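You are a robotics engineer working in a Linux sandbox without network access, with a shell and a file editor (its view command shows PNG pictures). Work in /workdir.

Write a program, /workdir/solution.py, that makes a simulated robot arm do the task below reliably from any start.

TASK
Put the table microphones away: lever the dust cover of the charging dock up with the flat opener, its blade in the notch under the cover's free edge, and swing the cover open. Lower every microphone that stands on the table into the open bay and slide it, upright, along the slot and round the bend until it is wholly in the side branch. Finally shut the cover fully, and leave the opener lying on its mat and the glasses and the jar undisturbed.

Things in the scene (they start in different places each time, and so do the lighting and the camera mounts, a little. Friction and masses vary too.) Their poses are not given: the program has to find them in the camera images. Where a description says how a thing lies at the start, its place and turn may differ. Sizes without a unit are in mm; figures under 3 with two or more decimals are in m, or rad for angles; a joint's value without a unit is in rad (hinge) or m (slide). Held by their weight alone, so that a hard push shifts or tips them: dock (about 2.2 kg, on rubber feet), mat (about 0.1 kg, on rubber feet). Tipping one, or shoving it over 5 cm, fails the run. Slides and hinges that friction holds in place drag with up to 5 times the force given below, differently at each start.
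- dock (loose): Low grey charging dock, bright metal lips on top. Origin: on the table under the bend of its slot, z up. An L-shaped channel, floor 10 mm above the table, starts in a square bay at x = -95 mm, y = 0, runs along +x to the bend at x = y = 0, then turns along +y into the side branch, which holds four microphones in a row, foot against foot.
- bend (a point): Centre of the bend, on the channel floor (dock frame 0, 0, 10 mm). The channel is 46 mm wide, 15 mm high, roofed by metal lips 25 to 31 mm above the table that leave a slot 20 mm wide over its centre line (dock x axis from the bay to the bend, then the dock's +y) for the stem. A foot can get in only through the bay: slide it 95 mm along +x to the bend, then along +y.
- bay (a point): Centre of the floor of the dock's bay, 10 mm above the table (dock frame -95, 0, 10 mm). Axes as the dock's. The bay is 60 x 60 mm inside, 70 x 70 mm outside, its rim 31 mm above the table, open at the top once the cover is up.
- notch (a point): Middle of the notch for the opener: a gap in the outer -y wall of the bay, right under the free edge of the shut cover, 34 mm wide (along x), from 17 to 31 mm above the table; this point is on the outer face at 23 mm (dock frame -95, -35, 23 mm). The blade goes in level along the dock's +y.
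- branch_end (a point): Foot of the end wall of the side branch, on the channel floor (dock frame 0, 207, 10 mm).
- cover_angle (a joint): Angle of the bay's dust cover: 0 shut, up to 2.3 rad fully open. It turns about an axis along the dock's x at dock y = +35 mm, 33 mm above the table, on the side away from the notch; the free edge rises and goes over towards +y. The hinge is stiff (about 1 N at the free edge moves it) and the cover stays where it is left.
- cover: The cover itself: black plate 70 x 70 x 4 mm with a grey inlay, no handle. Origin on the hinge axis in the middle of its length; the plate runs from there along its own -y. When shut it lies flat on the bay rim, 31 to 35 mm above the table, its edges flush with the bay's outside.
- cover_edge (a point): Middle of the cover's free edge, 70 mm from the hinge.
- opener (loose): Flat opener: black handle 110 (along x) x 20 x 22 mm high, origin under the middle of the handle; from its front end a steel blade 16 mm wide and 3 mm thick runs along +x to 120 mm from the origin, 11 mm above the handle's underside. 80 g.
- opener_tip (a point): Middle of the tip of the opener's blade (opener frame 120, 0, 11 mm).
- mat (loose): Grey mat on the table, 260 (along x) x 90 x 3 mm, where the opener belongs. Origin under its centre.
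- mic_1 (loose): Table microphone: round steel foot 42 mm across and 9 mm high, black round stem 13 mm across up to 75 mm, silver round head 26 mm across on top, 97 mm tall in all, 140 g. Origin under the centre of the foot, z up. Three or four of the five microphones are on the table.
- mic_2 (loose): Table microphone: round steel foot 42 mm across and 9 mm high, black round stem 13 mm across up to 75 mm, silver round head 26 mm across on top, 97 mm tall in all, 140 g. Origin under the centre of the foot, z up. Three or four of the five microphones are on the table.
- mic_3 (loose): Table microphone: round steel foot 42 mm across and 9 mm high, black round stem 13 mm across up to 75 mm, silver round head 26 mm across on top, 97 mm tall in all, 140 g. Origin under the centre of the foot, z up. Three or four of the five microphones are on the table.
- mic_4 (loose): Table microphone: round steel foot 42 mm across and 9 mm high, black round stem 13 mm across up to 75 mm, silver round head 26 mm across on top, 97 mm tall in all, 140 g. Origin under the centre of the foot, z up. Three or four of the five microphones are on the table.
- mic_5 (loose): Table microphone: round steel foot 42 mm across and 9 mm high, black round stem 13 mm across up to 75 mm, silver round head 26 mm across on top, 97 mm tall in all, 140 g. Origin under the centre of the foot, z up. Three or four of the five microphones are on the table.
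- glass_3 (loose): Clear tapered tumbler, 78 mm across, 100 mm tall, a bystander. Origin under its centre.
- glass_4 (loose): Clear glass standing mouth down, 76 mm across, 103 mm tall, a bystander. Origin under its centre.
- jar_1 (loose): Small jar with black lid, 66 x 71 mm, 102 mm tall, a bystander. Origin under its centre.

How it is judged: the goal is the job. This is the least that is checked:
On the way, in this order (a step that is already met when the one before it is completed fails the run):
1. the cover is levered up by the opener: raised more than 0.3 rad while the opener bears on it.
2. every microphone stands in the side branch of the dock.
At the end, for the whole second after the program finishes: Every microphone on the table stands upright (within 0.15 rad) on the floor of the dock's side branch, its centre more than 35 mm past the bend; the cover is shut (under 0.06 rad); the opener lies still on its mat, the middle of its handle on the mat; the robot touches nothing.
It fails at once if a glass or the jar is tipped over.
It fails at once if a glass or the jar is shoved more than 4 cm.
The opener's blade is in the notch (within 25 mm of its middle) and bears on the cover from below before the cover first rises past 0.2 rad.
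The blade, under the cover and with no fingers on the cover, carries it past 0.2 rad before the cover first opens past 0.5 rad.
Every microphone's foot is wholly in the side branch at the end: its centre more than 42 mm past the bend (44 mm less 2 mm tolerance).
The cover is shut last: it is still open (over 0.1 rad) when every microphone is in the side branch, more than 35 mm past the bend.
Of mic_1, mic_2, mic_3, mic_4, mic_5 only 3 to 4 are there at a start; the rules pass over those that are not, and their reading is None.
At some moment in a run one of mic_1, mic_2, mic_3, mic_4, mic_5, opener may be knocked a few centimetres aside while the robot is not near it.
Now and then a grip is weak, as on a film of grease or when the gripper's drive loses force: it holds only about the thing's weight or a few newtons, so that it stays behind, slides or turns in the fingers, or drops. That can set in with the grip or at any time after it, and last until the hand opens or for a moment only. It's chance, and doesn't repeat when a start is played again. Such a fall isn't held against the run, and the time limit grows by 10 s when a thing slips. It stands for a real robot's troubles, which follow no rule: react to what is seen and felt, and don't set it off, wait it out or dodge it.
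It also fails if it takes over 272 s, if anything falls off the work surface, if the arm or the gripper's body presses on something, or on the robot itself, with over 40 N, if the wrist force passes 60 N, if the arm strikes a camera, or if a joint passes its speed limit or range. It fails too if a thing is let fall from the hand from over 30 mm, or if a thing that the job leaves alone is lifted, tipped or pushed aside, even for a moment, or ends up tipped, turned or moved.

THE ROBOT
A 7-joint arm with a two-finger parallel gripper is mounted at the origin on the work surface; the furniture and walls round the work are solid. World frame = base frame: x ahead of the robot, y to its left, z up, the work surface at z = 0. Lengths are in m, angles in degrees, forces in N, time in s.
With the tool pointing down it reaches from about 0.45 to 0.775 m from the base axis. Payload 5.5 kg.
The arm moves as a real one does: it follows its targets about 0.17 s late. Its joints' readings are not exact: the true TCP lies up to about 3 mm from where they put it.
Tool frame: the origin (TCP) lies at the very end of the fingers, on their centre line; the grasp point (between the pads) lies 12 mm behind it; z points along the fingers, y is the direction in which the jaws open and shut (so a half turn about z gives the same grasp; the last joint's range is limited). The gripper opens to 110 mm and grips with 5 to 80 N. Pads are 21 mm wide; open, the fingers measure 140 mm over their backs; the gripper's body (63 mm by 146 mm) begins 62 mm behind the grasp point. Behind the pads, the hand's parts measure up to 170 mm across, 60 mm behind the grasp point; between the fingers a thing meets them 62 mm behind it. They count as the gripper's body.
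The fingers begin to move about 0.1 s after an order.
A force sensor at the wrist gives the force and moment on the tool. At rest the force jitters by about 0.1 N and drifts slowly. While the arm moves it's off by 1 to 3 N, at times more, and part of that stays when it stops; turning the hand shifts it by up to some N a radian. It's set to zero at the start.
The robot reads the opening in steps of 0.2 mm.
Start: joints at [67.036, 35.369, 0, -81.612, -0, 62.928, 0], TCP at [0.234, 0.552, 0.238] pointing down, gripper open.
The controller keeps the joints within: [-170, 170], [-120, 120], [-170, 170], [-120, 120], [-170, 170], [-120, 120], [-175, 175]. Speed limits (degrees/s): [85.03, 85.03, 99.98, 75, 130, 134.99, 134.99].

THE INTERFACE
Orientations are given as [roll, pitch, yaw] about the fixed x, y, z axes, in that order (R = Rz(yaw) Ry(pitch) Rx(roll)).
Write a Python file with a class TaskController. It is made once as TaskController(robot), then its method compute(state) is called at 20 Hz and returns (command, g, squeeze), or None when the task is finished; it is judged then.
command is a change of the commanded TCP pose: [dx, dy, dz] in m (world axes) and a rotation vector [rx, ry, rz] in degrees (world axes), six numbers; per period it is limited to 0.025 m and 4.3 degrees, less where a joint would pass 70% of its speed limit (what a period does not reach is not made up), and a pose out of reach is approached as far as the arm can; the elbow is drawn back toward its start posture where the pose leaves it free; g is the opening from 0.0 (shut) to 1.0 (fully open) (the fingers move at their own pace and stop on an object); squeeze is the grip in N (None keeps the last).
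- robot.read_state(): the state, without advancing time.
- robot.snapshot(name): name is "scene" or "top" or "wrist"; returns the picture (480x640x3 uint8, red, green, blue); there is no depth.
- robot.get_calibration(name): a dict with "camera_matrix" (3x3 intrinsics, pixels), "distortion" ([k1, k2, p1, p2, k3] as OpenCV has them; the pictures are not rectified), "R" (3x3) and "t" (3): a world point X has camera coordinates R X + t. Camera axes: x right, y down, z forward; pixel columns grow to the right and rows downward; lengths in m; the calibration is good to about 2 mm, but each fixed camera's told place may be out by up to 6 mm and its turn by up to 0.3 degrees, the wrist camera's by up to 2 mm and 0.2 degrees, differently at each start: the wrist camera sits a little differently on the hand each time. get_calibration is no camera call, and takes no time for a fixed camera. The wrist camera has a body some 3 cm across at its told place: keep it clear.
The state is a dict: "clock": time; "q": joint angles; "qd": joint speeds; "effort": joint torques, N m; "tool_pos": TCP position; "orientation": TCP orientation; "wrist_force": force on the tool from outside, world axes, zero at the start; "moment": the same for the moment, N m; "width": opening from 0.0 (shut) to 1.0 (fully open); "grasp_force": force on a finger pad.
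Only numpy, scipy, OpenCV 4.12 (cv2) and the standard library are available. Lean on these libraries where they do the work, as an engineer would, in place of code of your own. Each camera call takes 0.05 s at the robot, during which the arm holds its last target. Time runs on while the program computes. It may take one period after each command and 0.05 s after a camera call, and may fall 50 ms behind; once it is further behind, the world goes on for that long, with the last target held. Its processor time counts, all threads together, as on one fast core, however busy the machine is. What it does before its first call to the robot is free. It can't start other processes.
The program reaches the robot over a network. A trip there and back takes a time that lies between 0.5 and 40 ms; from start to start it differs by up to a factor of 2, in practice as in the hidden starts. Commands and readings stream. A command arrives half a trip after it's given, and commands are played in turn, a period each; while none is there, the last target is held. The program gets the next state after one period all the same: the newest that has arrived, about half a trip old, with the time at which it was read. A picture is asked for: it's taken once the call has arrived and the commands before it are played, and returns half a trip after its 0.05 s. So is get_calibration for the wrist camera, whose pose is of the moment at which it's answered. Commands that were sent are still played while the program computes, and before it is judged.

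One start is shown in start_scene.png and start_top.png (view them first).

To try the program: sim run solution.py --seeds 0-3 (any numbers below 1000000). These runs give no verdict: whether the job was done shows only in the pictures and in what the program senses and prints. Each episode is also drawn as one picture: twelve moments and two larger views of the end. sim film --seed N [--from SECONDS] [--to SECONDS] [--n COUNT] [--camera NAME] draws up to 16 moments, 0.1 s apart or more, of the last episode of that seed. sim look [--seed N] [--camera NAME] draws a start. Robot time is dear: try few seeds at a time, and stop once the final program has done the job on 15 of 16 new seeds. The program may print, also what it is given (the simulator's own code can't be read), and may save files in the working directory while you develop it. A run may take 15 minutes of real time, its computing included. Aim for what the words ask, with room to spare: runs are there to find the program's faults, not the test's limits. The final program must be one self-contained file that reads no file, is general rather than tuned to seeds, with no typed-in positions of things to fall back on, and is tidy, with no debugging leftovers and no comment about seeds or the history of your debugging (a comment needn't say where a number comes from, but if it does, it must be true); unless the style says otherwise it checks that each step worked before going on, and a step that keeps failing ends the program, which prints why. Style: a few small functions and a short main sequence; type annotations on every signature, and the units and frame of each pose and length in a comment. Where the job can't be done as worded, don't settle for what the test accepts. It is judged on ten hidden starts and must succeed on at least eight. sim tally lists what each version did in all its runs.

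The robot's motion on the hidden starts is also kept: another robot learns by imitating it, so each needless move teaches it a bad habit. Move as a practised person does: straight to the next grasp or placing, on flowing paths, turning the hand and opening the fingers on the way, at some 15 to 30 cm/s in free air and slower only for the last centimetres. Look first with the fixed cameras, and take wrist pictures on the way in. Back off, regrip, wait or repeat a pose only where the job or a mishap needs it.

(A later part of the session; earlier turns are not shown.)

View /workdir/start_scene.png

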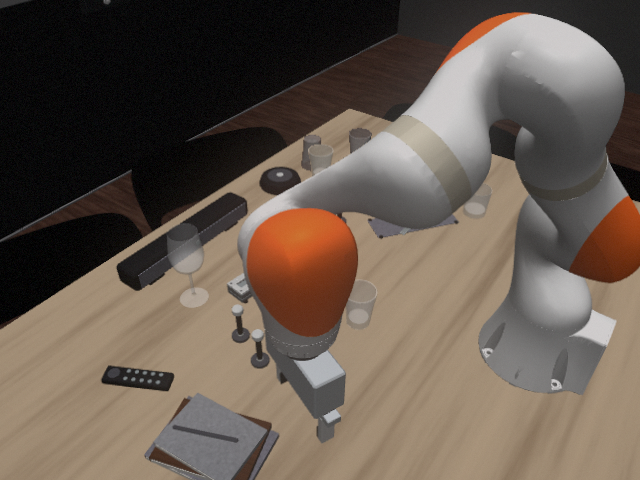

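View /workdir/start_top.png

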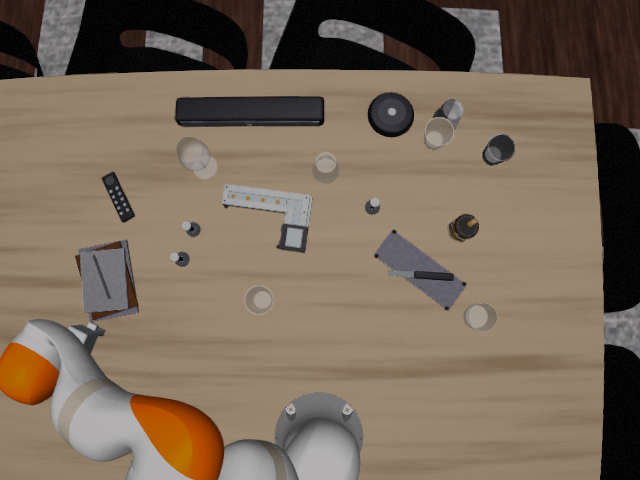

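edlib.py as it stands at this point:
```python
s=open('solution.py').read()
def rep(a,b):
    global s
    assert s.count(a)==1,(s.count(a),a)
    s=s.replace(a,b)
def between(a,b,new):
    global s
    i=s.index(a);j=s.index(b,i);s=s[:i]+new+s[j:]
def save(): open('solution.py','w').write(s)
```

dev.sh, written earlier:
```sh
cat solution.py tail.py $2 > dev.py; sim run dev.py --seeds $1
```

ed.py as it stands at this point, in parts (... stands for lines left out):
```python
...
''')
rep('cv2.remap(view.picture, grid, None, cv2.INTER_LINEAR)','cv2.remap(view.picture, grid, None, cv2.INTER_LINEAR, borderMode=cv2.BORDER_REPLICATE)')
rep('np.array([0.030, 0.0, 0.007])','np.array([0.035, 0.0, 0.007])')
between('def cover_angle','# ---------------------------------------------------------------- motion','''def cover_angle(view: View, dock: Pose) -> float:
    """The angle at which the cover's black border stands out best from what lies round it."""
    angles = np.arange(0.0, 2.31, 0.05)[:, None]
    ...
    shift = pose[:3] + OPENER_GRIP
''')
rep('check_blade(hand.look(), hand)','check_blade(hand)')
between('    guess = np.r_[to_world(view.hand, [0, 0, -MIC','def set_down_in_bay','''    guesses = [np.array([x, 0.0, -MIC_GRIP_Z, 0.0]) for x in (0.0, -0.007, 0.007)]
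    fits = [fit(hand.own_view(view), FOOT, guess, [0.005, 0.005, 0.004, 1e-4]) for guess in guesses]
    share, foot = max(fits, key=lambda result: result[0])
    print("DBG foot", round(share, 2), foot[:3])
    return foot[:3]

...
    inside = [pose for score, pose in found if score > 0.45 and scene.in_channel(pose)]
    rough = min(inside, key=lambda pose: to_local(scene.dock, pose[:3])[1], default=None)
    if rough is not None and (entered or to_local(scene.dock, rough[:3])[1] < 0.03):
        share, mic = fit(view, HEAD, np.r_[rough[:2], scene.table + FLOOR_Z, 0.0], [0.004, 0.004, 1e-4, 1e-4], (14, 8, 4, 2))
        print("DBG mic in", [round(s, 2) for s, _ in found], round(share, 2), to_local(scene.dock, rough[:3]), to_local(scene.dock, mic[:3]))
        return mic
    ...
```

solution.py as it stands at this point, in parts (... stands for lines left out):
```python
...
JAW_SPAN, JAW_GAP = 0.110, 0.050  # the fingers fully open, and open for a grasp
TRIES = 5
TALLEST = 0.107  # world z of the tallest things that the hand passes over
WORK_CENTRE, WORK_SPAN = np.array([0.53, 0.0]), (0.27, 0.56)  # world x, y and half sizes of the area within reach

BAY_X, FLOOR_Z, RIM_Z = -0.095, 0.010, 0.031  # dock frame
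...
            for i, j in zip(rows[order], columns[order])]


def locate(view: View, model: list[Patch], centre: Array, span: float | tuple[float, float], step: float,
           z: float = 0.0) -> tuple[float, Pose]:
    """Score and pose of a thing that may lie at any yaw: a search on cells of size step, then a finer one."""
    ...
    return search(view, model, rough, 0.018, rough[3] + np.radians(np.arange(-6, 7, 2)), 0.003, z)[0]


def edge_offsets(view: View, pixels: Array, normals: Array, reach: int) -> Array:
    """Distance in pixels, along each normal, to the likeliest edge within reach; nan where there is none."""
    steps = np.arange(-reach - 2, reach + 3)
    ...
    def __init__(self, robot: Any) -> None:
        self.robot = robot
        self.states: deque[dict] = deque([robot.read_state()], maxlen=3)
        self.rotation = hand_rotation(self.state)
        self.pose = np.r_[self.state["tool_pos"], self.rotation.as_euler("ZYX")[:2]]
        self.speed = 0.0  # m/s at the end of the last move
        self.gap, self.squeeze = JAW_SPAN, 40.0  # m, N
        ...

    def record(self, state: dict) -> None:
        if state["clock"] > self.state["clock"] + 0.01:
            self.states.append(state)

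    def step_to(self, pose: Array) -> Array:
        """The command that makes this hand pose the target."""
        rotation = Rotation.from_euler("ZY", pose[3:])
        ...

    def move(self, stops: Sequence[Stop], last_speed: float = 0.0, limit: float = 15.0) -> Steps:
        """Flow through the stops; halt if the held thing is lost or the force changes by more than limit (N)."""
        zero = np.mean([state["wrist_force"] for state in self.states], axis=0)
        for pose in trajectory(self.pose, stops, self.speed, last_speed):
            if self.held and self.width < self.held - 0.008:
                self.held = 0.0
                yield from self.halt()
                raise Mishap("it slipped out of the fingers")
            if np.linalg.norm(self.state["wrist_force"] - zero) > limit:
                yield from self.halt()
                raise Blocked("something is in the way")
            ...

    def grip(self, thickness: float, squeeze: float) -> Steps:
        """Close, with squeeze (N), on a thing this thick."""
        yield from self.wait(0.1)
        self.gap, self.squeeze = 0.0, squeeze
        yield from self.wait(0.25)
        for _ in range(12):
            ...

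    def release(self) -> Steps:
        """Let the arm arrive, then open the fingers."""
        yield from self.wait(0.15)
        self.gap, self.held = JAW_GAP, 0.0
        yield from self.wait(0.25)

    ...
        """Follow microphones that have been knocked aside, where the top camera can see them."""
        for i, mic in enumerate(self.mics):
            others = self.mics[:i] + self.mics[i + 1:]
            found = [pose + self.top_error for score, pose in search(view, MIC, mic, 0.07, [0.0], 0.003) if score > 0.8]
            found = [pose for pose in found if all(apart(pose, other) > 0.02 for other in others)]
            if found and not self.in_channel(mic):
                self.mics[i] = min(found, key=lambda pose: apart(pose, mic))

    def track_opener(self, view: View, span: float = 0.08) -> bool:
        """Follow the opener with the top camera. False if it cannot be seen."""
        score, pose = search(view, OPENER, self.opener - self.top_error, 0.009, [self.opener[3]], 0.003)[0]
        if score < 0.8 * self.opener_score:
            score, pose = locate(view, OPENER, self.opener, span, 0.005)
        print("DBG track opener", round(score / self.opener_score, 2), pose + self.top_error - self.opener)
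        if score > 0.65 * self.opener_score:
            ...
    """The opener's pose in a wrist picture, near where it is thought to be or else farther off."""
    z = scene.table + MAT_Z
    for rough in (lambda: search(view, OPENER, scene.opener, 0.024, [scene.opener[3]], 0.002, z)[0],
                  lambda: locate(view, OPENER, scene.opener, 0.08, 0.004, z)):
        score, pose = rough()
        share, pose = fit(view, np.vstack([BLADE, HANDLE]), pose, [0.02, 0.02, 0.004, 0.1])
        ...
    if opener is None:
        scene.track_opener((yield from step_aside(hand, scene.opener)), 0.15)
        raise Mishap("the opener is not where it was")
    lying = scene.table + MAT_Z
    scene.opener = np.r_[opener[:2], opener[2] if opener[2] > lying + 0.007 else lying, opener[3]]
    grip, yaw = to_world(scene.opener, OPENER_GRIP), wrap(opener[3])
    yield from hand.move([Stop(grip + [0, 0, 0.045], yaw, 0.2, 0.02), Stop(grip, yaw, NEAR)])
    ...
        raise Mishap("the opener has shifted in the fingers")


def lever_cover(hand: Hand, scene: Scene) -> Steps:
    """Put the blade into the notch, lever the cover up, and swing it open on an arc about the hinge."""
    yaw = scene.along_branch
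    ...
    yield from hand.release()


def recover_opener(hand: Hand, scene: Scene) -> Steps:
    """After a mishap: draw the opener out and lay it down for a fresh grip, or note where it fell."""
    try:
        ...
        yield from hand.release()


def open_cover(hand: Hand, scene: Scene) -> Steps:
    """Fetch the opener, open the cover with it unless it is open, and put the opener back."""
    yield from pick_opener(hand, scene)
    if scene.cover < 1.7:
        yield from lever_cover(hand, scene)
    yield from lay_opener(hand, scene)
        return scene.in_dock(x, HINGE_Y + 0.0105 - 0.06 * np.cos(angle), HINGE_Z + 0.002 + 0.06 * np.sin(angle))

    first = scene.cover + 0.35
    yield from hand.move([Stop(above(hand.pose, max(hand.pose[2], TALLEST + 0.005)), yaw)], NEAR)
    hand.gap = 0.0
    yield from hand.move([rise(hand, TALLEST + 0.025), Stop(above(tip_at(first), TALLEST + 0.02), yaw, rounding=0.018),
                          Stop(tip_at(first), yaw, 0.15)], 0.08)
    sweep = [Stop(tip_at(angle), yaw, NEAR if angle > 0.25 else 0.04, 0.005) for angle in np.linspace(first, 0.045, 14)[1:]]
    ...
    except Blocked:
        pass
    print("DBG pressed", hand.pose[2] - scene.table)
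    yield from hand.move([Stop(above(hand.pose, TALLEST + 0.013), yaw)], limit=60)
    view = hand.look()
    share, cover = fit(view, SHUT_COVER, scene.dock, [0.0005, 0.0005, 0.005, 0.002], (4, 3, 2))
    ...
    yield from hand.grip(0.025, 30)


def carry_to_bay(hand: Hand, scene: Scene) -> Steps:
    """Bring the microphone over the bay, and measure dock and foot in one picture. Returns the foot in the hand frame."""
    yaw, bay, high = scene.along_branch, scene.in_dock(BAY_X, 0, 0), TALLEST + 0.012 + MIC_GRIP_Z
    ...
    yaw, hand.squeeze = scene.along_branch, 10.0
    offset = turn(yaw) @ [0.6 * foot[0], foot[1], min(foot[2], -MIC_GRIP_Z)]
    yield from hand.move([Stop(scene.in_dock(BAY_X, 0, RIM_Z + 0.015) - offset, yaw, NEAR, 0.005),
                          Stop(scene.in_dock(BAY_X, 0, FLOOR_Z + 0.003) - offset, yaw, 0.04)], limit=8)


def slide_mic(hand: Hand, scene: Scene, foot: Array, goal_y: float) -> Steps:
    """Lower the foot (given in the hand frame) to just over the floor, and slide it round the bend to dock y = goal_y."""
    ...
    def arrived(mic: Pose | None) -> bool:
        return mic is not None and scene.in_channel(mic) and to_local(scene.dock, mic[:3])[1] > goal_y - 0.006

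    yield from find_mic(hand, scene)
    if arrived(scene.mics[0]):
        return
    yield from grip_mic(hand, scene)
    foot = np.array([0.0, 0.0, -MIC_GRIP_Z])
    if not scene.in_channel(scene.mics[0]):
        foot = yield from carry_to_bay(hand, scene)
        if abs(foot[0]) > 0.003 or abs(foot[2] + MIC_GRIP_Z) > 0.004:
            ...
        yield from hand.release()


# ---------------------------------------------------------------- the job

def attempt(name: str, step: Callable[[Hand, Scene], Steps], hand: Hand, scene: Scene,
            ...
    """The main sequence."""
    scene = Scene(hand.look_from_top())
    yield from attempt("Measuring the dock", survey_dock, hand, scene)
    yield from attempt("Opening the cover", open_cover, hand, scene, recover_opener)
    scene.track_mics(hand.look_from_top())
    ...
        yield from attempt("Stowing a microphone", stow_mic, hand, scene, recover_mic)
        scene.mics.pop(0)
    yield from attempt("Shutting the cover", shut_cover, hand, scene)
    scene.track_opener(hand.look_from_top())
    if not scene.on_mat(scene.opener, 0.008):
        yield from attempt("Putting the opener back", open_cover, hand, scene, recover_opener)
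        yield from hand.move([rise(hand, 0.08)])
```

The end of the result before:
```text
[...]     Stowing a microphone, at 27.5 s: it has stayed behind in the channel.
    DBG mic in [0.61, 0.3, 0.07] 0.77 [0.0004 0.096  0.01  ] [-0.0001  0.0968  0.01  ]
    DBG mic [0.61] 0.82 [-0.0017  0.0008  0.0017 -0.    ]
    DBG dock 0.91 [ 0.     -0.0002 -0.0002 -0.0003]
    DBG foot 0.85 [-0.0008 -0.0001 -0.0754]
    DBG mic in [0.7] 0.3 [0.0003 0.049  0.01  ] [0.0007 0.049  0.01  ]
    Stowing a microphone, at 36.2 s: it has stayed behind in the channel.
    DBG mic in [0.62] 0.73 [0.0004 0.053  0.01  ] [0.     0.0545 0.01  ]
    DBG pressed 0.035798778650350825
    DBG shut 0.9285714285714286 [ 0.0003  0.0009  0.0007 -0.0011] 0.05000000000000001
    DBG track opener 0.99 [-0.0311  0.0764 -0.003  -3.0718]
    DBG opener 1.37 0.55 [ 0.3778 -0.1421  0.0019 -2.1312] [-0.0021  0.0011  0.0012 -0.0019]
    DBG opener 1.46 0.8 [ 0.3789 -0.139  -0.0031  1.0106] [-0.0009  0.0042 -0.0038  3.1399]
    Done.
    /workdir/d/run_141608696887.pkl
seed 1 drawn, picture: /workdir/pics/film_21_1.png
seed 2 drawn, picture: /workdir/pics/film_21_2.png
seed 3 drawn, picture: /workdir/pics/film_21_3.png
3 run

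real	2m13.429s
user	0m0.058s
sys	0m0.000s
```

```bash
cd /workdir; python3 show.py d/run_141608696887.pkl
```

View /workdir/m.png

View /workdir/m2.png

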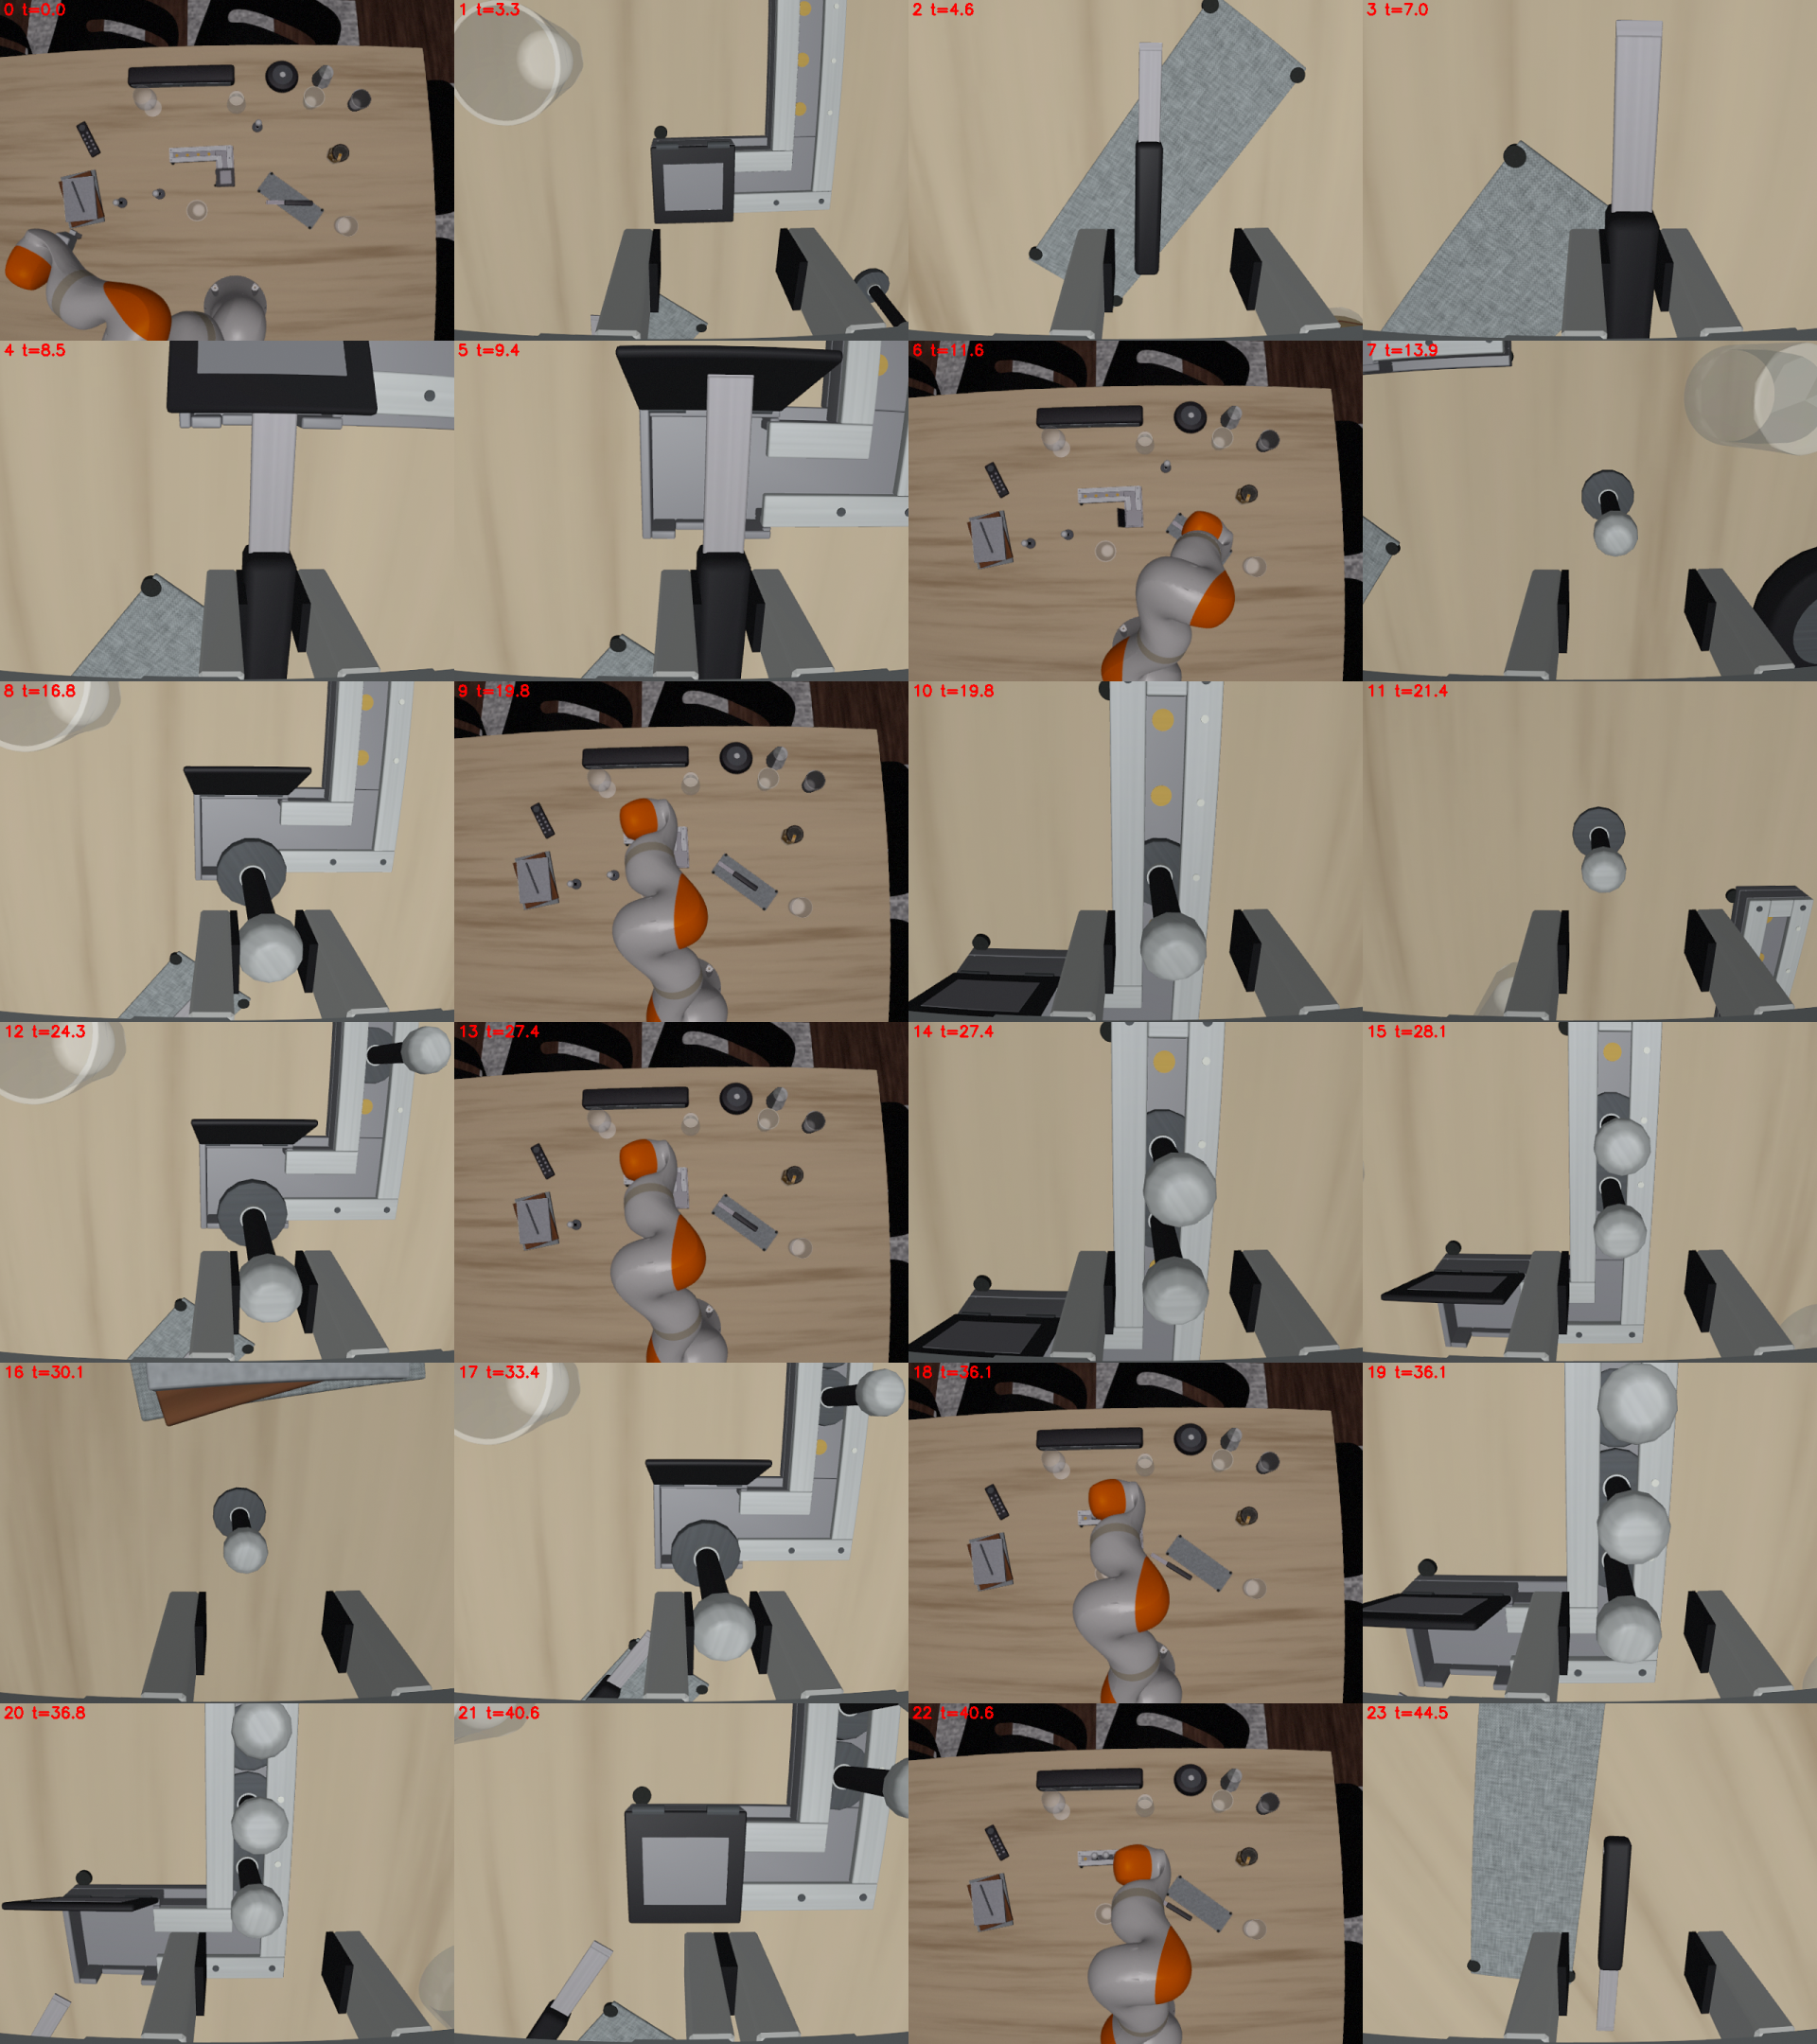

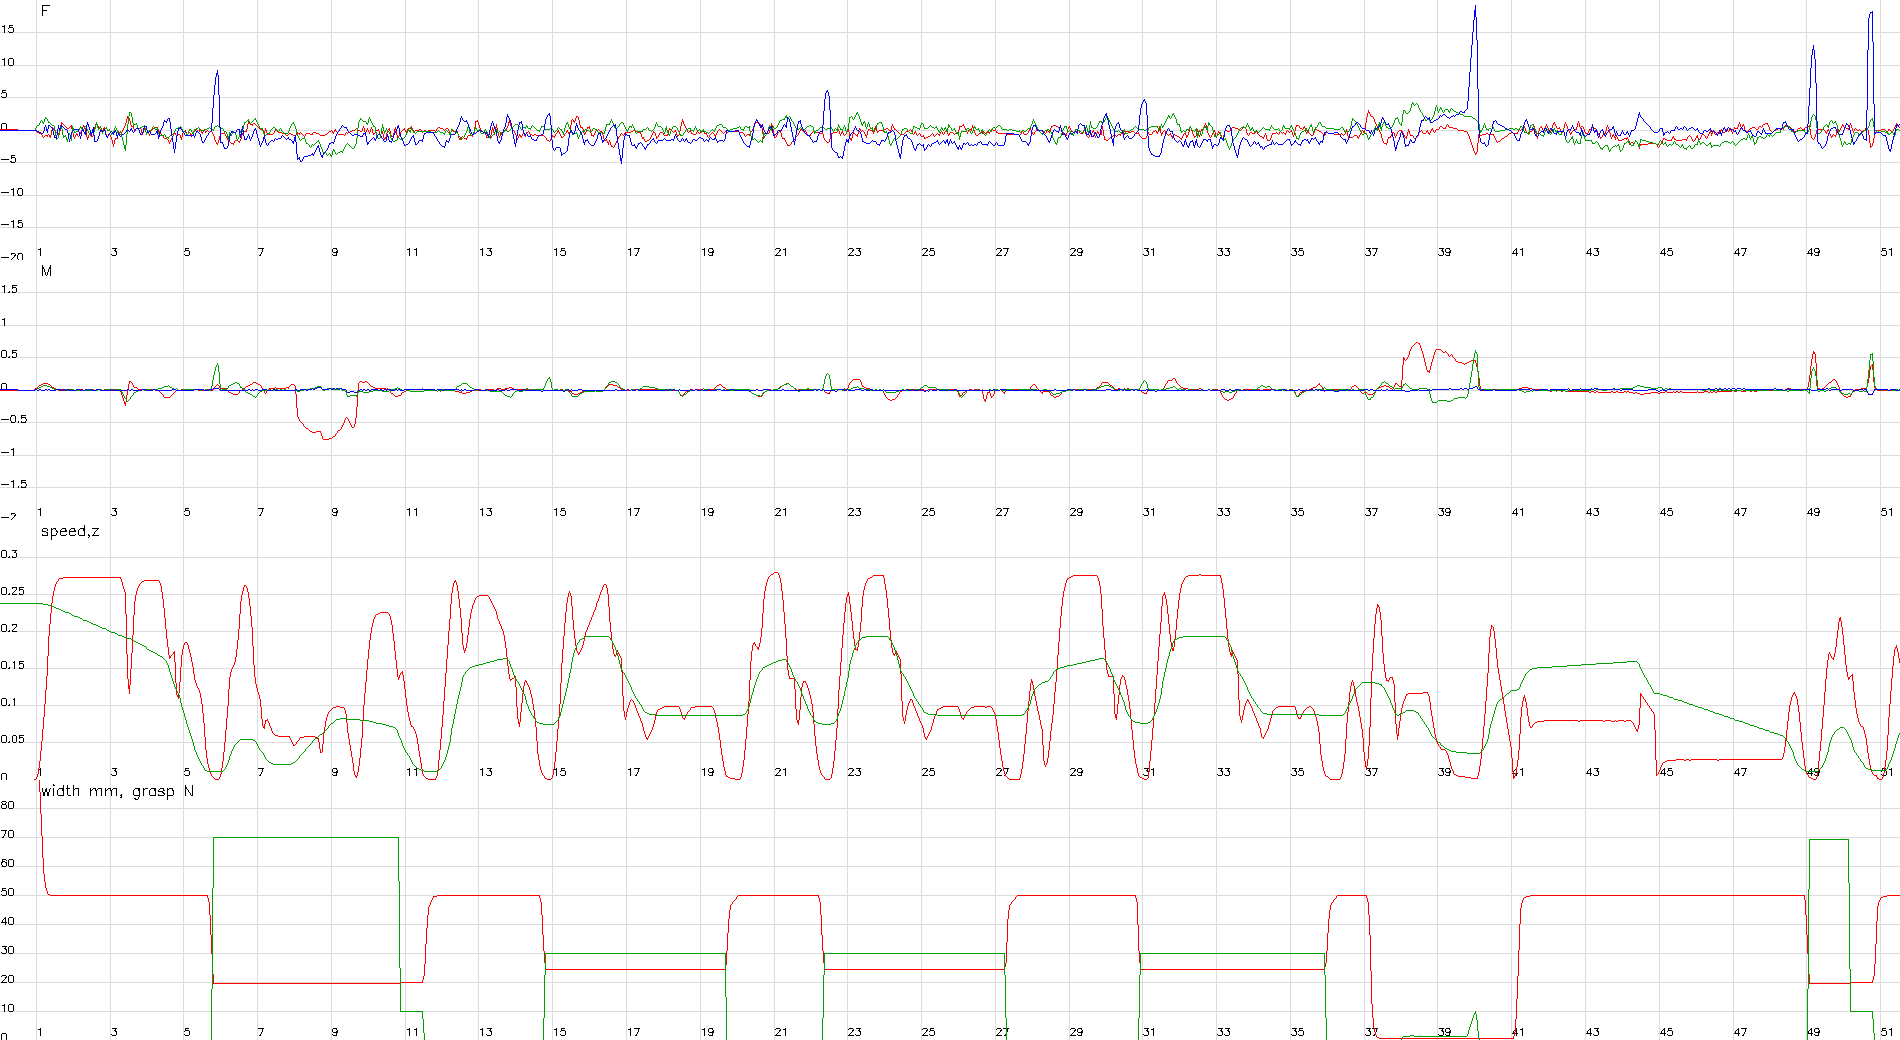

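```bash
cd /workdir; cat > ed.py <<'E'
from edlib import *
between('def locate','def edge_offsets','''def locate(view: View, model: list[Patch], guess: Array, span: float | tuple[float, float], step: float,
           z: float = 0.0, spin: int = 180) -> tuple[float, Pose]:
    """Score and pose of a thing within span and spin (degrees) of guess: a search on cells of size step, then a finer one."""
    _, rough = search(view, model, guess, span, guess[3] + np.radians(np.arange(-spin, spin, 10)), step, z)[0]
    return search(view, model, rough, 0.018, rough[3] + np.radians(np.arange(-6, 7, 2)), 0.003, z)[0]


''')
rep('WORK_CENTRE, WORK_SPAN = np.array([0.53, 0.0]), (0.27, 0.56)  # world x, y and half sizes of the area within reach','WORK_CENTRE, WORK_SPAN = np.array([0.53, 0.0, 0.0, 0.0]), (0.27, 0.56)  # world pose and half sizes of the area within reach')
rep('''def cover_angle''','''def fit_along(view: View, outline: Array, guess: Pose, shift: Array, slack: Sequence[float]) -> tuple[float, Pose]:
    """The best of the fits that start at guess and at shift (a vector) to either side of it."""
    return max((fit(view, outline, guess + side * np.r_[shift, 0.0], slack) for side in (0, -1, 1)), key=lambda result: result[0])


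def cover_angle''')
between('    guesses = [np.array([x, 0.0','    print("DBG foot"','''    share, foot = fit_along(hand.own_view(view), FOOT, np.array([0, 0, -MIC_GRIP_Z, 0]), np.array([0.007, 0, 0]), [0.005, 0.005, 0.004, 1e-4])
''')
rep('''share, mic = fit(view, HEAD, np.r_[rough[:2], scene.table + FLOOR_Z, 0.0], [0.004, 0.004, 1e-4, 1e-4], (14, 8, 4, 2))''',
'''share, mic = fit_along(view, HEAD, np.r_[rough[:2], scene.table + FLOOR_Z, 0.0], turn(scene.dock[3]) @ [0, 0.004, 0],
                               [0.004, 0.004, 1e-4, 1e-4])''')
rep("locate(view, OPENER, self.opener, span, 0.005)","locate(view, OPENER, self.opener, span, 0.005, spin=70)")
rep("view: View, span: float = 0.08) -> bool","view: View, span: float = 0.11) -> bool")
rep("0.08, 0.004, z)):","0.09, 0.004, z, spin=70)):")
rep("search(view, MIC, mic, 0.07, [0.0], 0.003)","search(view, MIC, mic, 0.1, [0.0], 0.003)")
rep("    lying = scene.table + MAT_Z\n","    lying = scene.table + MAT_Z * scene.on_mat(opener, -0.008)\n")
rep("opener[2] > lying + 0.007","opener[2] > lying + 0.008")
# force zero
rep('''        zero = np.mean([state["wrist_force"] for state in self.states], axis=0)
        for pose in trajectory(self.pose, stops, self.speed, last_speed):
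''','''        zero = np.median(self.forces, axis=0)
        grace = 0 if self.speed else 5  # periods for the arm to get away from what it touches
        for tick, pose in enumerate(trajectory(self.pose, stops, self.speed, last_speed)):
''')
rep('''            if np.linalg.norm(self.state["wrist_force"] - zero) > limit:''','''            if tick >= grace and np.linalg.norm(self.state["wrist_force"] - zero) > limit:''')
rep("        self.rotation = hand_rotation(self.state)\n","        self.forces: deque[Array] = deque([self.state[\"wrist_force\"]], maxlen=20)\n        self.rotation = hand_rotation(self.state)\n")
rep("            self.states.append(state)\n","            self.states.append(state)\n            self.forces.append(state[\"wrist_force\"])\n")
rep("yaw)], limit=60)","yaw)], limit=40)")
rep('''        yield from self.wait(0.1)
        self.gap, self.squeeze''','''        yield from self.wait(0.15)
        self.gap, self.squeeze''')
between('    yield from find_mic(hand, scene)\n    if arrived','# ---------------------------------------------------------------- the job','''    if not hand.held:
        yield from find_mic(hand, scene)
        if arrived(scene.mics[0]):
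            return
        yield from grip_mic(hand, scene)
    foot = np.array([0.0, 0.0, -MIC_GRIP_Z])
    if not scene.in_channel(scene.mics[0]):
        foot = yield from carry_to_bay(hand, scene)
        if abs(foot[0]) > 0.003 or abs(foot[2] + MIC_GRIP_Z) > 0.004:
            yield from set_down_in_bay(hand, scene, foot)
            raise Mishap("it has shifted in the fingers")
    yield from slide_mic(hand, scene, foot, goal_y)
    yield from hand.release()
    scene.mics[0] = np.r_[scene.in_dock(0, goal_y - 0.015, FLOOR_Z), 0.0]
    scene.track_mics(hand.look_from_top())
    yield from hand.move([Stop(above(hand.pose, TALLEST + 0.018), hand.pose[3])], NEAR)
    if not arrived(sight_mic(hand.look(), scene, scene.mics[0], 0.03)):
        raise Mishap("it has stayed behind in the channel")


def recover_mic(hand: Hand, scene: Scene) -> Steps:
    """After a mishap: let go, unless the microphone would fall, and expect it under the hand."""
    aloft = hand.held and hand.pose[2] > scene.table + FLOOR_Z + MIC_GRIP_Z + 0.008
    if hand.gap == 0.0 and not aloft:
        yield from let_go(hand, scene)


''')
rep('''def set_down_in_bay''','''def let_go(hand: Hand, scene: Scene) -> Steps:
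    """Open the hand, and expect the next microphone under it, or a little behind it in the branch."""
    x, y, _ = to_local(scene.dock, hand.pose[:3])
    lag = 0.015 if scene.in_channel(hand.pose) and y > 0.015 else 0.0
    scene.mics[0] = np.r_[scene.in_dock(x, y - lag, 0.0), 0.0]
    yield from hand.release()


def set_down_in_bay''')
rep("- offset, yaw, 0.04)], limit=8)\n","- offset, yaw, 0.04)], limit=8)\n    yield from let_go(hand, scene)\n")
rep('''    yield from hand.move([Stop(above(hand.pose, max(hand.pose[2], TALLEST + 0.005)), yaw)], NEAR)
    hand.gap = 0.0
    yield from hand.move([rise(hand, TALLEST + 0.025), Stop(above(tip_at(first), TALLEST + 0.02), yaw, rounding=0.018),''',
'''    hand.gap = 0.0
    yield from hand.move([rise(hand, TALLEST + 0.03), Stop(above(tip_at(first), TALLEST + 0.025), yaw, rounding=0.02),''')
rep('''    scene.track_opener(hand.look_from_top())
''','''    if not scene.track_opener(hand.look_from_top()):
        scene.track_opener((yield from step_aside(hand, scene.opener)))
''')
save()
E
python3 ed.py; cat > inj1.py <<'E'
_S=dict(n=0,open=0,ev=0,seen=False)
def inject(c,st,out,where):
    cmd,g,sq=out; z=st['tool_pos'][2]; p=st['tool_pos']; ev=_S['ev']; fire=False
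    if 'open_cover' in where and ev==0 and 'lever_cover' in where and _S.setdefault('low',False)|(z<0.024 and c.hand.pose[2]>0.019 and st['tool_pos'][1]>-0.17):
        _S['low']=True; sq=5
    if ev==0 and 'recover_opener' in where: _S['ev']=1
    if 'carry_to_bay' in where:
        _S['ev']=max(ev,1); _S['n']+=1
        if ev==1 and _S['n']==30: fire=True
        if ev==2 and _S['n']==22 and _S['seen']: fire=True
        if ev==3 and _S['n']>25 and z<0.17 and _S['seen']: fire=True
    else: _S['n']=0
    if 'slide_mic' in where: _S['seen']=True
    if fire: _S.update(open=3,ev=ev+1,seen=False); print('INJECT drop',st['clock'],p)
    if _S['open']: _S['open']-=1; g=.32
    return cmd,g,sq
E
time sh dev.sh 5-7 inj1.py
```

```text
seed 5: ran (35.7 s, 0.82 s of it while the program computed)
  peaks (forces smoothed over 0.04 s; joint_speed as a share of its limit): {'wrist_N': 8.05, 'joint_speed': 0.49}
  printed:
    DBG scene 0.8498411774635315 0.9206827282905579 0.9270411729812622 [1.11, 1.07, 1.04, 0.65]
    DBG dock 0.9781021897810219 [ 0.5781  0.0829 -0.0002 -0.0873] [ 0.0041  0.0029 -0.0002  0.0174]
    DBG opener 1.16 0.97 [ 0.426  -0.28    0.0024 -4.9098] [ 0.0019 -0.0019  0.0026  0.012 ]
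    DBG blade 0.85 [ 0.0006 -0.0002  0.0011]
    DBG cover 0.225
    Opening the cover, at 9.0 s: the cover did not rise.
    DBG opener 1.05 1.0 [ 0.4674 -0.2524  0.0012  0.8364] [ 0.0002 -0.0023 -0.0016 -0.0013]
    DBG blade 0.79 [ 0.0005 -0.0006  0.0012]
    DBG cover 0.5
    DBG cover 1.9000000000000001
    DBG mic [0.6] 0.78 [ 0.0006  0.0006 -0.0018 -0.    ]
    INJECT drop 25.0833 [ 0.5438 -0.0052  0.193 ]
    Stowing a microphone, at 25.7 s: it slipped out of the fingers.
    DBG mic [0.52, 0.49, 0.49, 0.45] 0.23 [-0.0151 -0.008   0.0127  0.    ]
    DBG mic [0.52, 0.49, 0.49, 0.45] 0.11 [ 0.0234 -0.0229  0.0099 -0.    ]
    DBG mic [0.52, 0.49, 0.49, 0.45] 0.08 [-0.0245  0.0398  0.0089 -0.    ]
    DBG mic [0.52, 0.49, 0.49, 0.45] 0.19 [ 0.0454  0.0441  0.0138 -0.    ]
    DBG mic [0.73, 0.6, 0.58, 0.49, 0.2, 0.04, 0.03, 0.02] 0.22 [-0.0103 -0.0171  0.01    0.    ]
    DBG mic [0.73, 0.6, 0.58, 0.49, 0.2, 0.04, 0.03, 0.02] 0.14 [-0.0242  0.052   0.0081  0.    ]
    DBG mic [0.73, 0.6, 0.58, 0.49, 0.2, 0.04, 0.03, 0.02] 0.14 [-0.0562 -0.0263  0.0111 -0.    ]
    DBG mic [0.73, 0.6, 0.58, 0.49, 0.2, 0.04, 0.03, 0.02] 0.17 [0.069  0.0696 0.0132 0.    ]
    Stowing a microphone, at 27.7 s: the microphone is not to be seen.
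    DBG mic in [0.55, 0.47] 0.15 [-0.093   0.0002  0.01  ] [-0.0934  0.0041  0.01  ]
    Stowing a microphone, at 29.7 s: the fingers closed to 0 mm, not 25 mm.
    DBG mic in [0.53, 0.52, 0.48] 0.13 [-0.095 -0.     0.01 ] [-0.0964  0.0048  0.01  ]
    Stowing a microphone, at 31.8 s: the fingers closed to 0 mm, not 25 mm.
    DBG mic in [0.57, 0.52, 0.5] 0.12 [-0.0941  0.001   0.01  ] [-0.0938  0.0003  0.01  ]
    Stowing a microphone, at 34.0 s: the fingers closed to 0 mm, not 25 mm.
    Stopped: stowing a microphone failed 5 times.
    /workdir/d/run_280197391516.pkl
seed 6: ran (32.66 s, 0.62 s of it while the program computed)
  peaks (forces smoothed over 0.04 s; joint_speed as a share of its limit): {'wrist_N': 6.31, 'joint_speed': 0.58}
  printed:
    DBG scene 0.8531769514083862 0.8985632658004761 0.9051676392555237 [0.98, 0.97, 0.95, 0.94]
    DBG dock 0.97265625 [ 0.5753 -0.033   0.0018 -0.0472] [ 0.0043 -0.      0.0018 -0.0123]
    DBG opener 1.26 0.99 [ 0.5001 -0.3045  0.0037 -4.5348] [-0.0022  0.0025  0.0019  0.0031]
    DBG blade 1.0 [ 0.001  -0.0009  0.0016]
    DBG cover 0.05000000000000001
    Opening the cover, at 8.2 s: the cover did not rise.
    DBG opener 1.12 0.95 [ 0.5082 -0.2788  0.0032  1.0828] [ 0.0009 -0.0018 -0.0016  0.0007]
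    DBG blade 1.0 [ 0.0008 -0.0008  0.0017]
    DBG cover 0.5
    DBG cover 1.9000000000000001
    DBG mic [0.62] 0.89 [-0.0004  0.0011 -0.0006  0.    ]
    INJECT drop 22.95 [ 0.555  -0.1438  0.1931]
    Stowing a microphone, at 23.6 s: it slipped out of the fingers.
    DBG mic [0.51, 0.41, 0.39, 0.38] 0.15 [-0.0234 -0.0159  0.0086 -0.    ]
    DBG mic [0.51, 0.41, 0.39, 0.38] 0.17 [ 0.0062 -0.0476  0.0098  0.    ]
    DBG mic [0.51, 0.41, 0.39, 0.38] 0.12 [ 0.0315  0.0386  0.009  -0.    ]
    DBG mic [0.51, 0.41, 0.39, 0.38] 0.09 [-0.0279  0.0483  0.0123  0.    ]
    DBG mic [0.76, 0.59, 0.56, 0.48, 0.35, 0.22, 0.05] 0.12 [-0.0221 -0.0218  0.0097  0.    ]
    DBG mic [0.76, 0.59, 0.56, 0.48, 0.35, 0.22, 0.05] 0.09 [ 0.0376 -0.041   0.0105  0.    ]
    DBG mic [0.76, 0.59, 0.56, 0.48, 0.35, 0.22, 0.05] 0.09 [-0.0299  0.0557  0.0097  0.    ]
    DBG mic [0.76, 0.59, 0.56, 0.48, 0.35, 0.22, 0.05] 0.29 [ 0.0318 -0.0867  0.0131 -0.    ]
    DBG mic [0.76, 0.59, 0.56, 0.48, 0.35, 0.22, 0.05] 0.12 [0.064  0.0763 0.0176 0.    ]
    Stowing a microphone, at 25.6 s: the microphone is not to be seen.
    DBG mic [0.51, 0.42, 0.4, 0.39] 0.12 [-0.0239 -0.0172  0.0084  0.    ]
    DBG mic [0.51, 0.42, 0.4, 0.39] 0.18 [ 0.0063 -0.0463  0.0124  0.    ]
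    DBG mic [0.51, 0.42, 0.4, 0.39] 0.17 [ 0.0301  0.0388  0.0021 -0.    ]
    DBG mic [0.51, 0.42, 0.4, 0.39] 0.06 [-0.0308  0.0433  0.0092  0.    ]
    DBG mic [0.76, 0.58, 0.57, 0.48, 0.35, 0.22, 0.05, 0.04] 0.13 [-0.0222 -0.0218  0.0097  0.    ]
    DBG mic [0.76, 0.58, 0.57, 0.48, 0.35, 0.22, 0.05, 0.04] 0.09 [ 0.0376 -0.0408  0.0111  0.    ]
    DBG mic [0.76, 0.58, 0.57, 0.48, 0.35, 0.22, 0.05, 0.04] 0.09 [-0.0292  0.0557  0.0096 -0.    ]
    DBG mic [0.76, 0.58, 0.57, 0.48, 0.35, 0.22, 0.05, 0.04] 0.28 [ 0.032  -0.0871  0.0124 -0.    ]
    DBG mic [0.76, 0.58, 0.57, 0.48, 0.35, 0.22, 0.05, 0.04] 0.15 [0.0636 0.0764 0.0184 0.    ]
    Stowing a microphone, at 27.5 s: the microphone is not to be seen.
    DBG mic [0.51, 0.42, 0.4, 0.38] 0.12 [-0.0239 -0.0168  0.0094  0.    ]
    DBG mic [0.51, 0.42, 0.4, 0.38] 0.12 [ 0.005  -0.0451  0.0155  0.    ]
    DBG mic [0.51, 0.42, 0.4, 0.38] 0.17 [ 0.0291  0.039   0.008  -0.    ]
    DBG mic [0.51, 0.42, 0.4, 0.38] 0.07 [-0.0308  0.0437  0.0104  0.    ]
    DBG mic [0.76, 0.59, 0.56, 0.48, 0.36, 0.22, 0.05] 0.13 [-0.0222 -0.0219  0.0097  0.    ]
    DBG mic [0.76, 0.59, 0.56, 0.48, 0.36, 0.22, 0.05] 0.08 [ 0.0375 -0.0406  0.0113  0.    ]
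    DBG mic [0.76, 0.59, 0.56, 0.48, 0.36, 0.22, 0.05] 0.08 [-0.0309  0.0555  0.0098  0.    ]
    DBG mic [0.76, 0.59, 0.56, 0.48, 0.36, 0.22, 0.05] 0.29 [ 0.0318 -0.0867  0.0132 -0.    ]
    DBG mic [0.76, 0.59, 0.56, 0.48, 0.36, 0.22, 0.05] 0.14 [0.0634 0.0766 0.0189 0.    ]
    Stowing a microphone, at 29.4 s: the microphone is not to be seen.
    DBG mic [0.51, 0.41, 0.4, 0.38] 0.12 [-0.0237 -0.0176  0.0092  0.    ]
    DBG mic [0.51, 0.41, 0.4, 0.38] 0.16 [ 0.0062 -0.0469  0.0125  0.    ]
    DBG mic [0.51, 0.41, 0.4, 0.38] 0.12 [ 0.0302  0.0384  0.0026 -0.    ]
    DBG mic [0.51, 0.41, 0.4, 0.38] 0.1 [-0.0311  0.0415  0.0072  0.    ]
    DBG mic [0.76, 0.59, 0.56, 0.48, 0.35, 0.22, 0.2, 0.05] 0.11 [-0.022  -0.0221  0.0095 -0.    ]
    DBG mic [0.76, 0.59, 0.56, 0.48, 0.35, 0.22, 0.2, 0.05] 0.09 [ 0.0375 -0.041   0.0107  0.    ]
    DBG mic [0.76, 0.59, 0.56, 0.48, 0.35, 0.22, 0.2, 0.05] 0.1 [-0.0307  0.0555  0.0099 -0.    ]
    DBG mic [0.76, 0.59, 0.56, 0.48, 0.35, 0.22, 0.2, 0.05] 0.27 [ 0.0319 -0.0871  0.0127 -0.    ]
    DBG mic [0.76, 0.59, 0.56, 0.48, 0.35, 0.22, 0.2, 0.05] 0.14 [0.0635 0.0765 0.0187 0.    ]
    Stowing a microphone, at 31.3 s: the microphone is not to be seen.
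    Stopped: stowing a microphone failed 5 times.
    /workdir/d/run_283478427288.pkl
seed 7: ran (34.28 s, 0.8 s of it while the program computed)
  peaks (forces smoothed over 0.04 s; joint_speed as a share of its limit): {'wrist_N': 18.87, 'joint_speed': 0.57}
  printed:
    DBG scene 0.8635219931602478 0.9135518074035645 0.9021523594856262 [1.1, 1.09, 1.09, 1.06]
    DBG dock 0.9706959706959707 [ 0.5745  0.1148  0.0013 -0.1076] [ 0.0025  0.0048  0.0013 -0.0029]
    DBG opener 1.1 0.98 [ 0.502  -0.2544  0.0049 -4.2751] [-0.0015 -0.0042  0.0036 -0.0165]
    DBG blade 0.84 [0.0005 0.0004 0.0008]
    DBG cover 0.07500000000000001
    Opening the cover, at 9.0 s: the cover did not rise.
    DBG opener 1.06 0.91 [ 0.5061 -0.2243  0.0044  1.4682] [0.0006 0.0009 0.0001 0.0021]
    DBG blade 0.9 [-0.0002  0.0003  0.001 ]
    DBG cover 0.45
    DBG cover 1.9000000000000001
    DBG mic [0.61] 0.89 [ 0.0002 -0.0057 -0.0023  0.    ]
    INJECT drop 24.4667 [ 0.5618 -0.0968  0.193 ]
    Stowing a microphone, at 25.1 s: it slipped out of the fingers.
    DBG mic [0.68, 0.63, 0.22] 0.11 [ 0.0077 -0.0007  0.0045  0.    ]
    DBG mic [0.68, 0.63, 0.22] 0.11 [ 0.0189 -0.0388  0.0028  0.    ]
    DBG mic [0.7, 0.43, 0.38, 0.37, 0.27, 0.24, 0.22, 0.05] 0.09 [ 0.0086 -0.0003  0.0001 -0.    ]
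    DBG mic [0.7, 0.43, 0.38, 0.37, 0.27, 0.24, 0.22, 0.05] 0.14 [ 0.0065  0.0976 -0.0002 -0.    ]
    DBG mic [0.7, 0.43, 0.38, 0.37, 0.27, 0.24, 0.22, 0.05] 0.19 [ 0.0454  0.093   0.0001 -0.    ]
    DBG mic [0.7, 0.43, 0.38, 0.37, 0.27, 0.24, 0.22, 0.05] 0.15 [-0.0453  0.1025  0.0001 -0.    ]
    Stowing a microphone, at 27.2 s: the microphone is not to be seen.
    DBG mic [0.67, 0.63, 0.16] 0.07 [ 0.0087  0.0004  0.0003 -0.    ]
    DBG mic [0.67, 0.63, 0.16] 0.08 [ 0.0203 -0.042   0.0001  0.    ]
    DBG mic [0.7, 0.43, 0.38, 0.37, 0.27, 0.24, 0.23, 0.05] 0.07 [ 0.0103 -0.0001 -0.0001  0.    ]
    DBG mic [0.7, 0.43, 0.38, 0.37, 0.27, 0.24, 0.23, 0.05] 0.18 [ 0.0067  0.0976 -0.0003 -0.    ]
    DBG mic [0.7, 0.43, 0.38, 0.37, 0.27, 0.24, 0.23, 0.05] 0.21 [ 0.0454  0.093  -0.      0.    ]
    DBG mic [0.7, 0.43, 0.38, 0.37, 0.27, 0.24, 0.23, 0.05] 0.1 [-0.0471  0.1025  0.0001 -0.    ]
    Stowing a microphone, at 29.1 s: the microphone is not to be seen.
    DBG mic [0.66, 0.63, 0.15] 0.07 [0.0086 0.0004 0.0051 0.    ]
    DBG mic [0.66, 0.63, 0.15] 0.09 [ 0.0209 -0.0421 -0.0014  0.    ]
    DBG mic [0.7, 0.43, 0.39, 0.38, 0.27, 0.23, 0.23, 0.05] 0.06 [0.0106 0.0001 0.0003 0.    ]
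    DBG mic [0.7, 0.43, 0.39, 0.38, 0.27, 0.23, 0.23, 0.05] 0.19 [ 0.006   0.0978 -0.0003  0.    ]
    DBG mic [0.7, 0.43, 0.39, 0.38, 0.27, 0.23, 0.23, 0.05] 0.21 [ 0.0448  0.0931  0.0003 -0.    ]
    DBG mic [0.7, 0.43, 0.39, 0.38, 0.27, 0.23, 0.23, 0.05] 0.13 [-0.0468  0.1023 -0.0002 -0.    ]
    Stowing a microphone, at 31.0 s: the microphone is not to be seen.
    DBG mic [0.67, 0.63, 0.15] 0.08 [ 0.0107  0.0002  0.0013 -0.    ]
    DBG mic [0.67, 0.63, 0.15] 0.1 [ 0.0204 -0.0424 -0.0006 -0.    ]
    DBG mic [0.7, 0.43, 0.39, 0.38, 0.27, 0.24, 0.23, 0.05] 0.06 [ 0.0108  0.0001 -0.0006 -0.    ]
    DBG mic [0.7, 0.43, 0.39, 0.38, 0.27, 0.24, 0.23, 0.05] 0.24 [ 0.0073  0.0976 -0.0003  0.    ]
    DBG mic [0.7, 0.43, 0.39, 0.38, 0.27, 0.24, 0.23, 0.05] 0.19 [ 0.0448  0.0931  0.0003 -0.    ]
    DBG mic [0.7, 0.43, 0.39, 0.38, 0.27, 0.24, 0.23, 0.05] 0.08 [-0.0469  0.1021  0.     -0.    ]
    Stowing a microphone, at 32.9 s: the microphone is not to be seen.
    Stopped: stowing a microphone failed 5 times.
    /workdir/d/run_296798481159.pkl
seed 5 drawn, picture: /workdir/pics/film_24_5.png
seed 6 drawn, picture: /workdir/pics/film_24_6.png
seed 7 drawn, picture: /workdir/pics/film_24_7.png
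3 run

real	1m33.955s
user	0m0.072s
sys	0m0.006s
```

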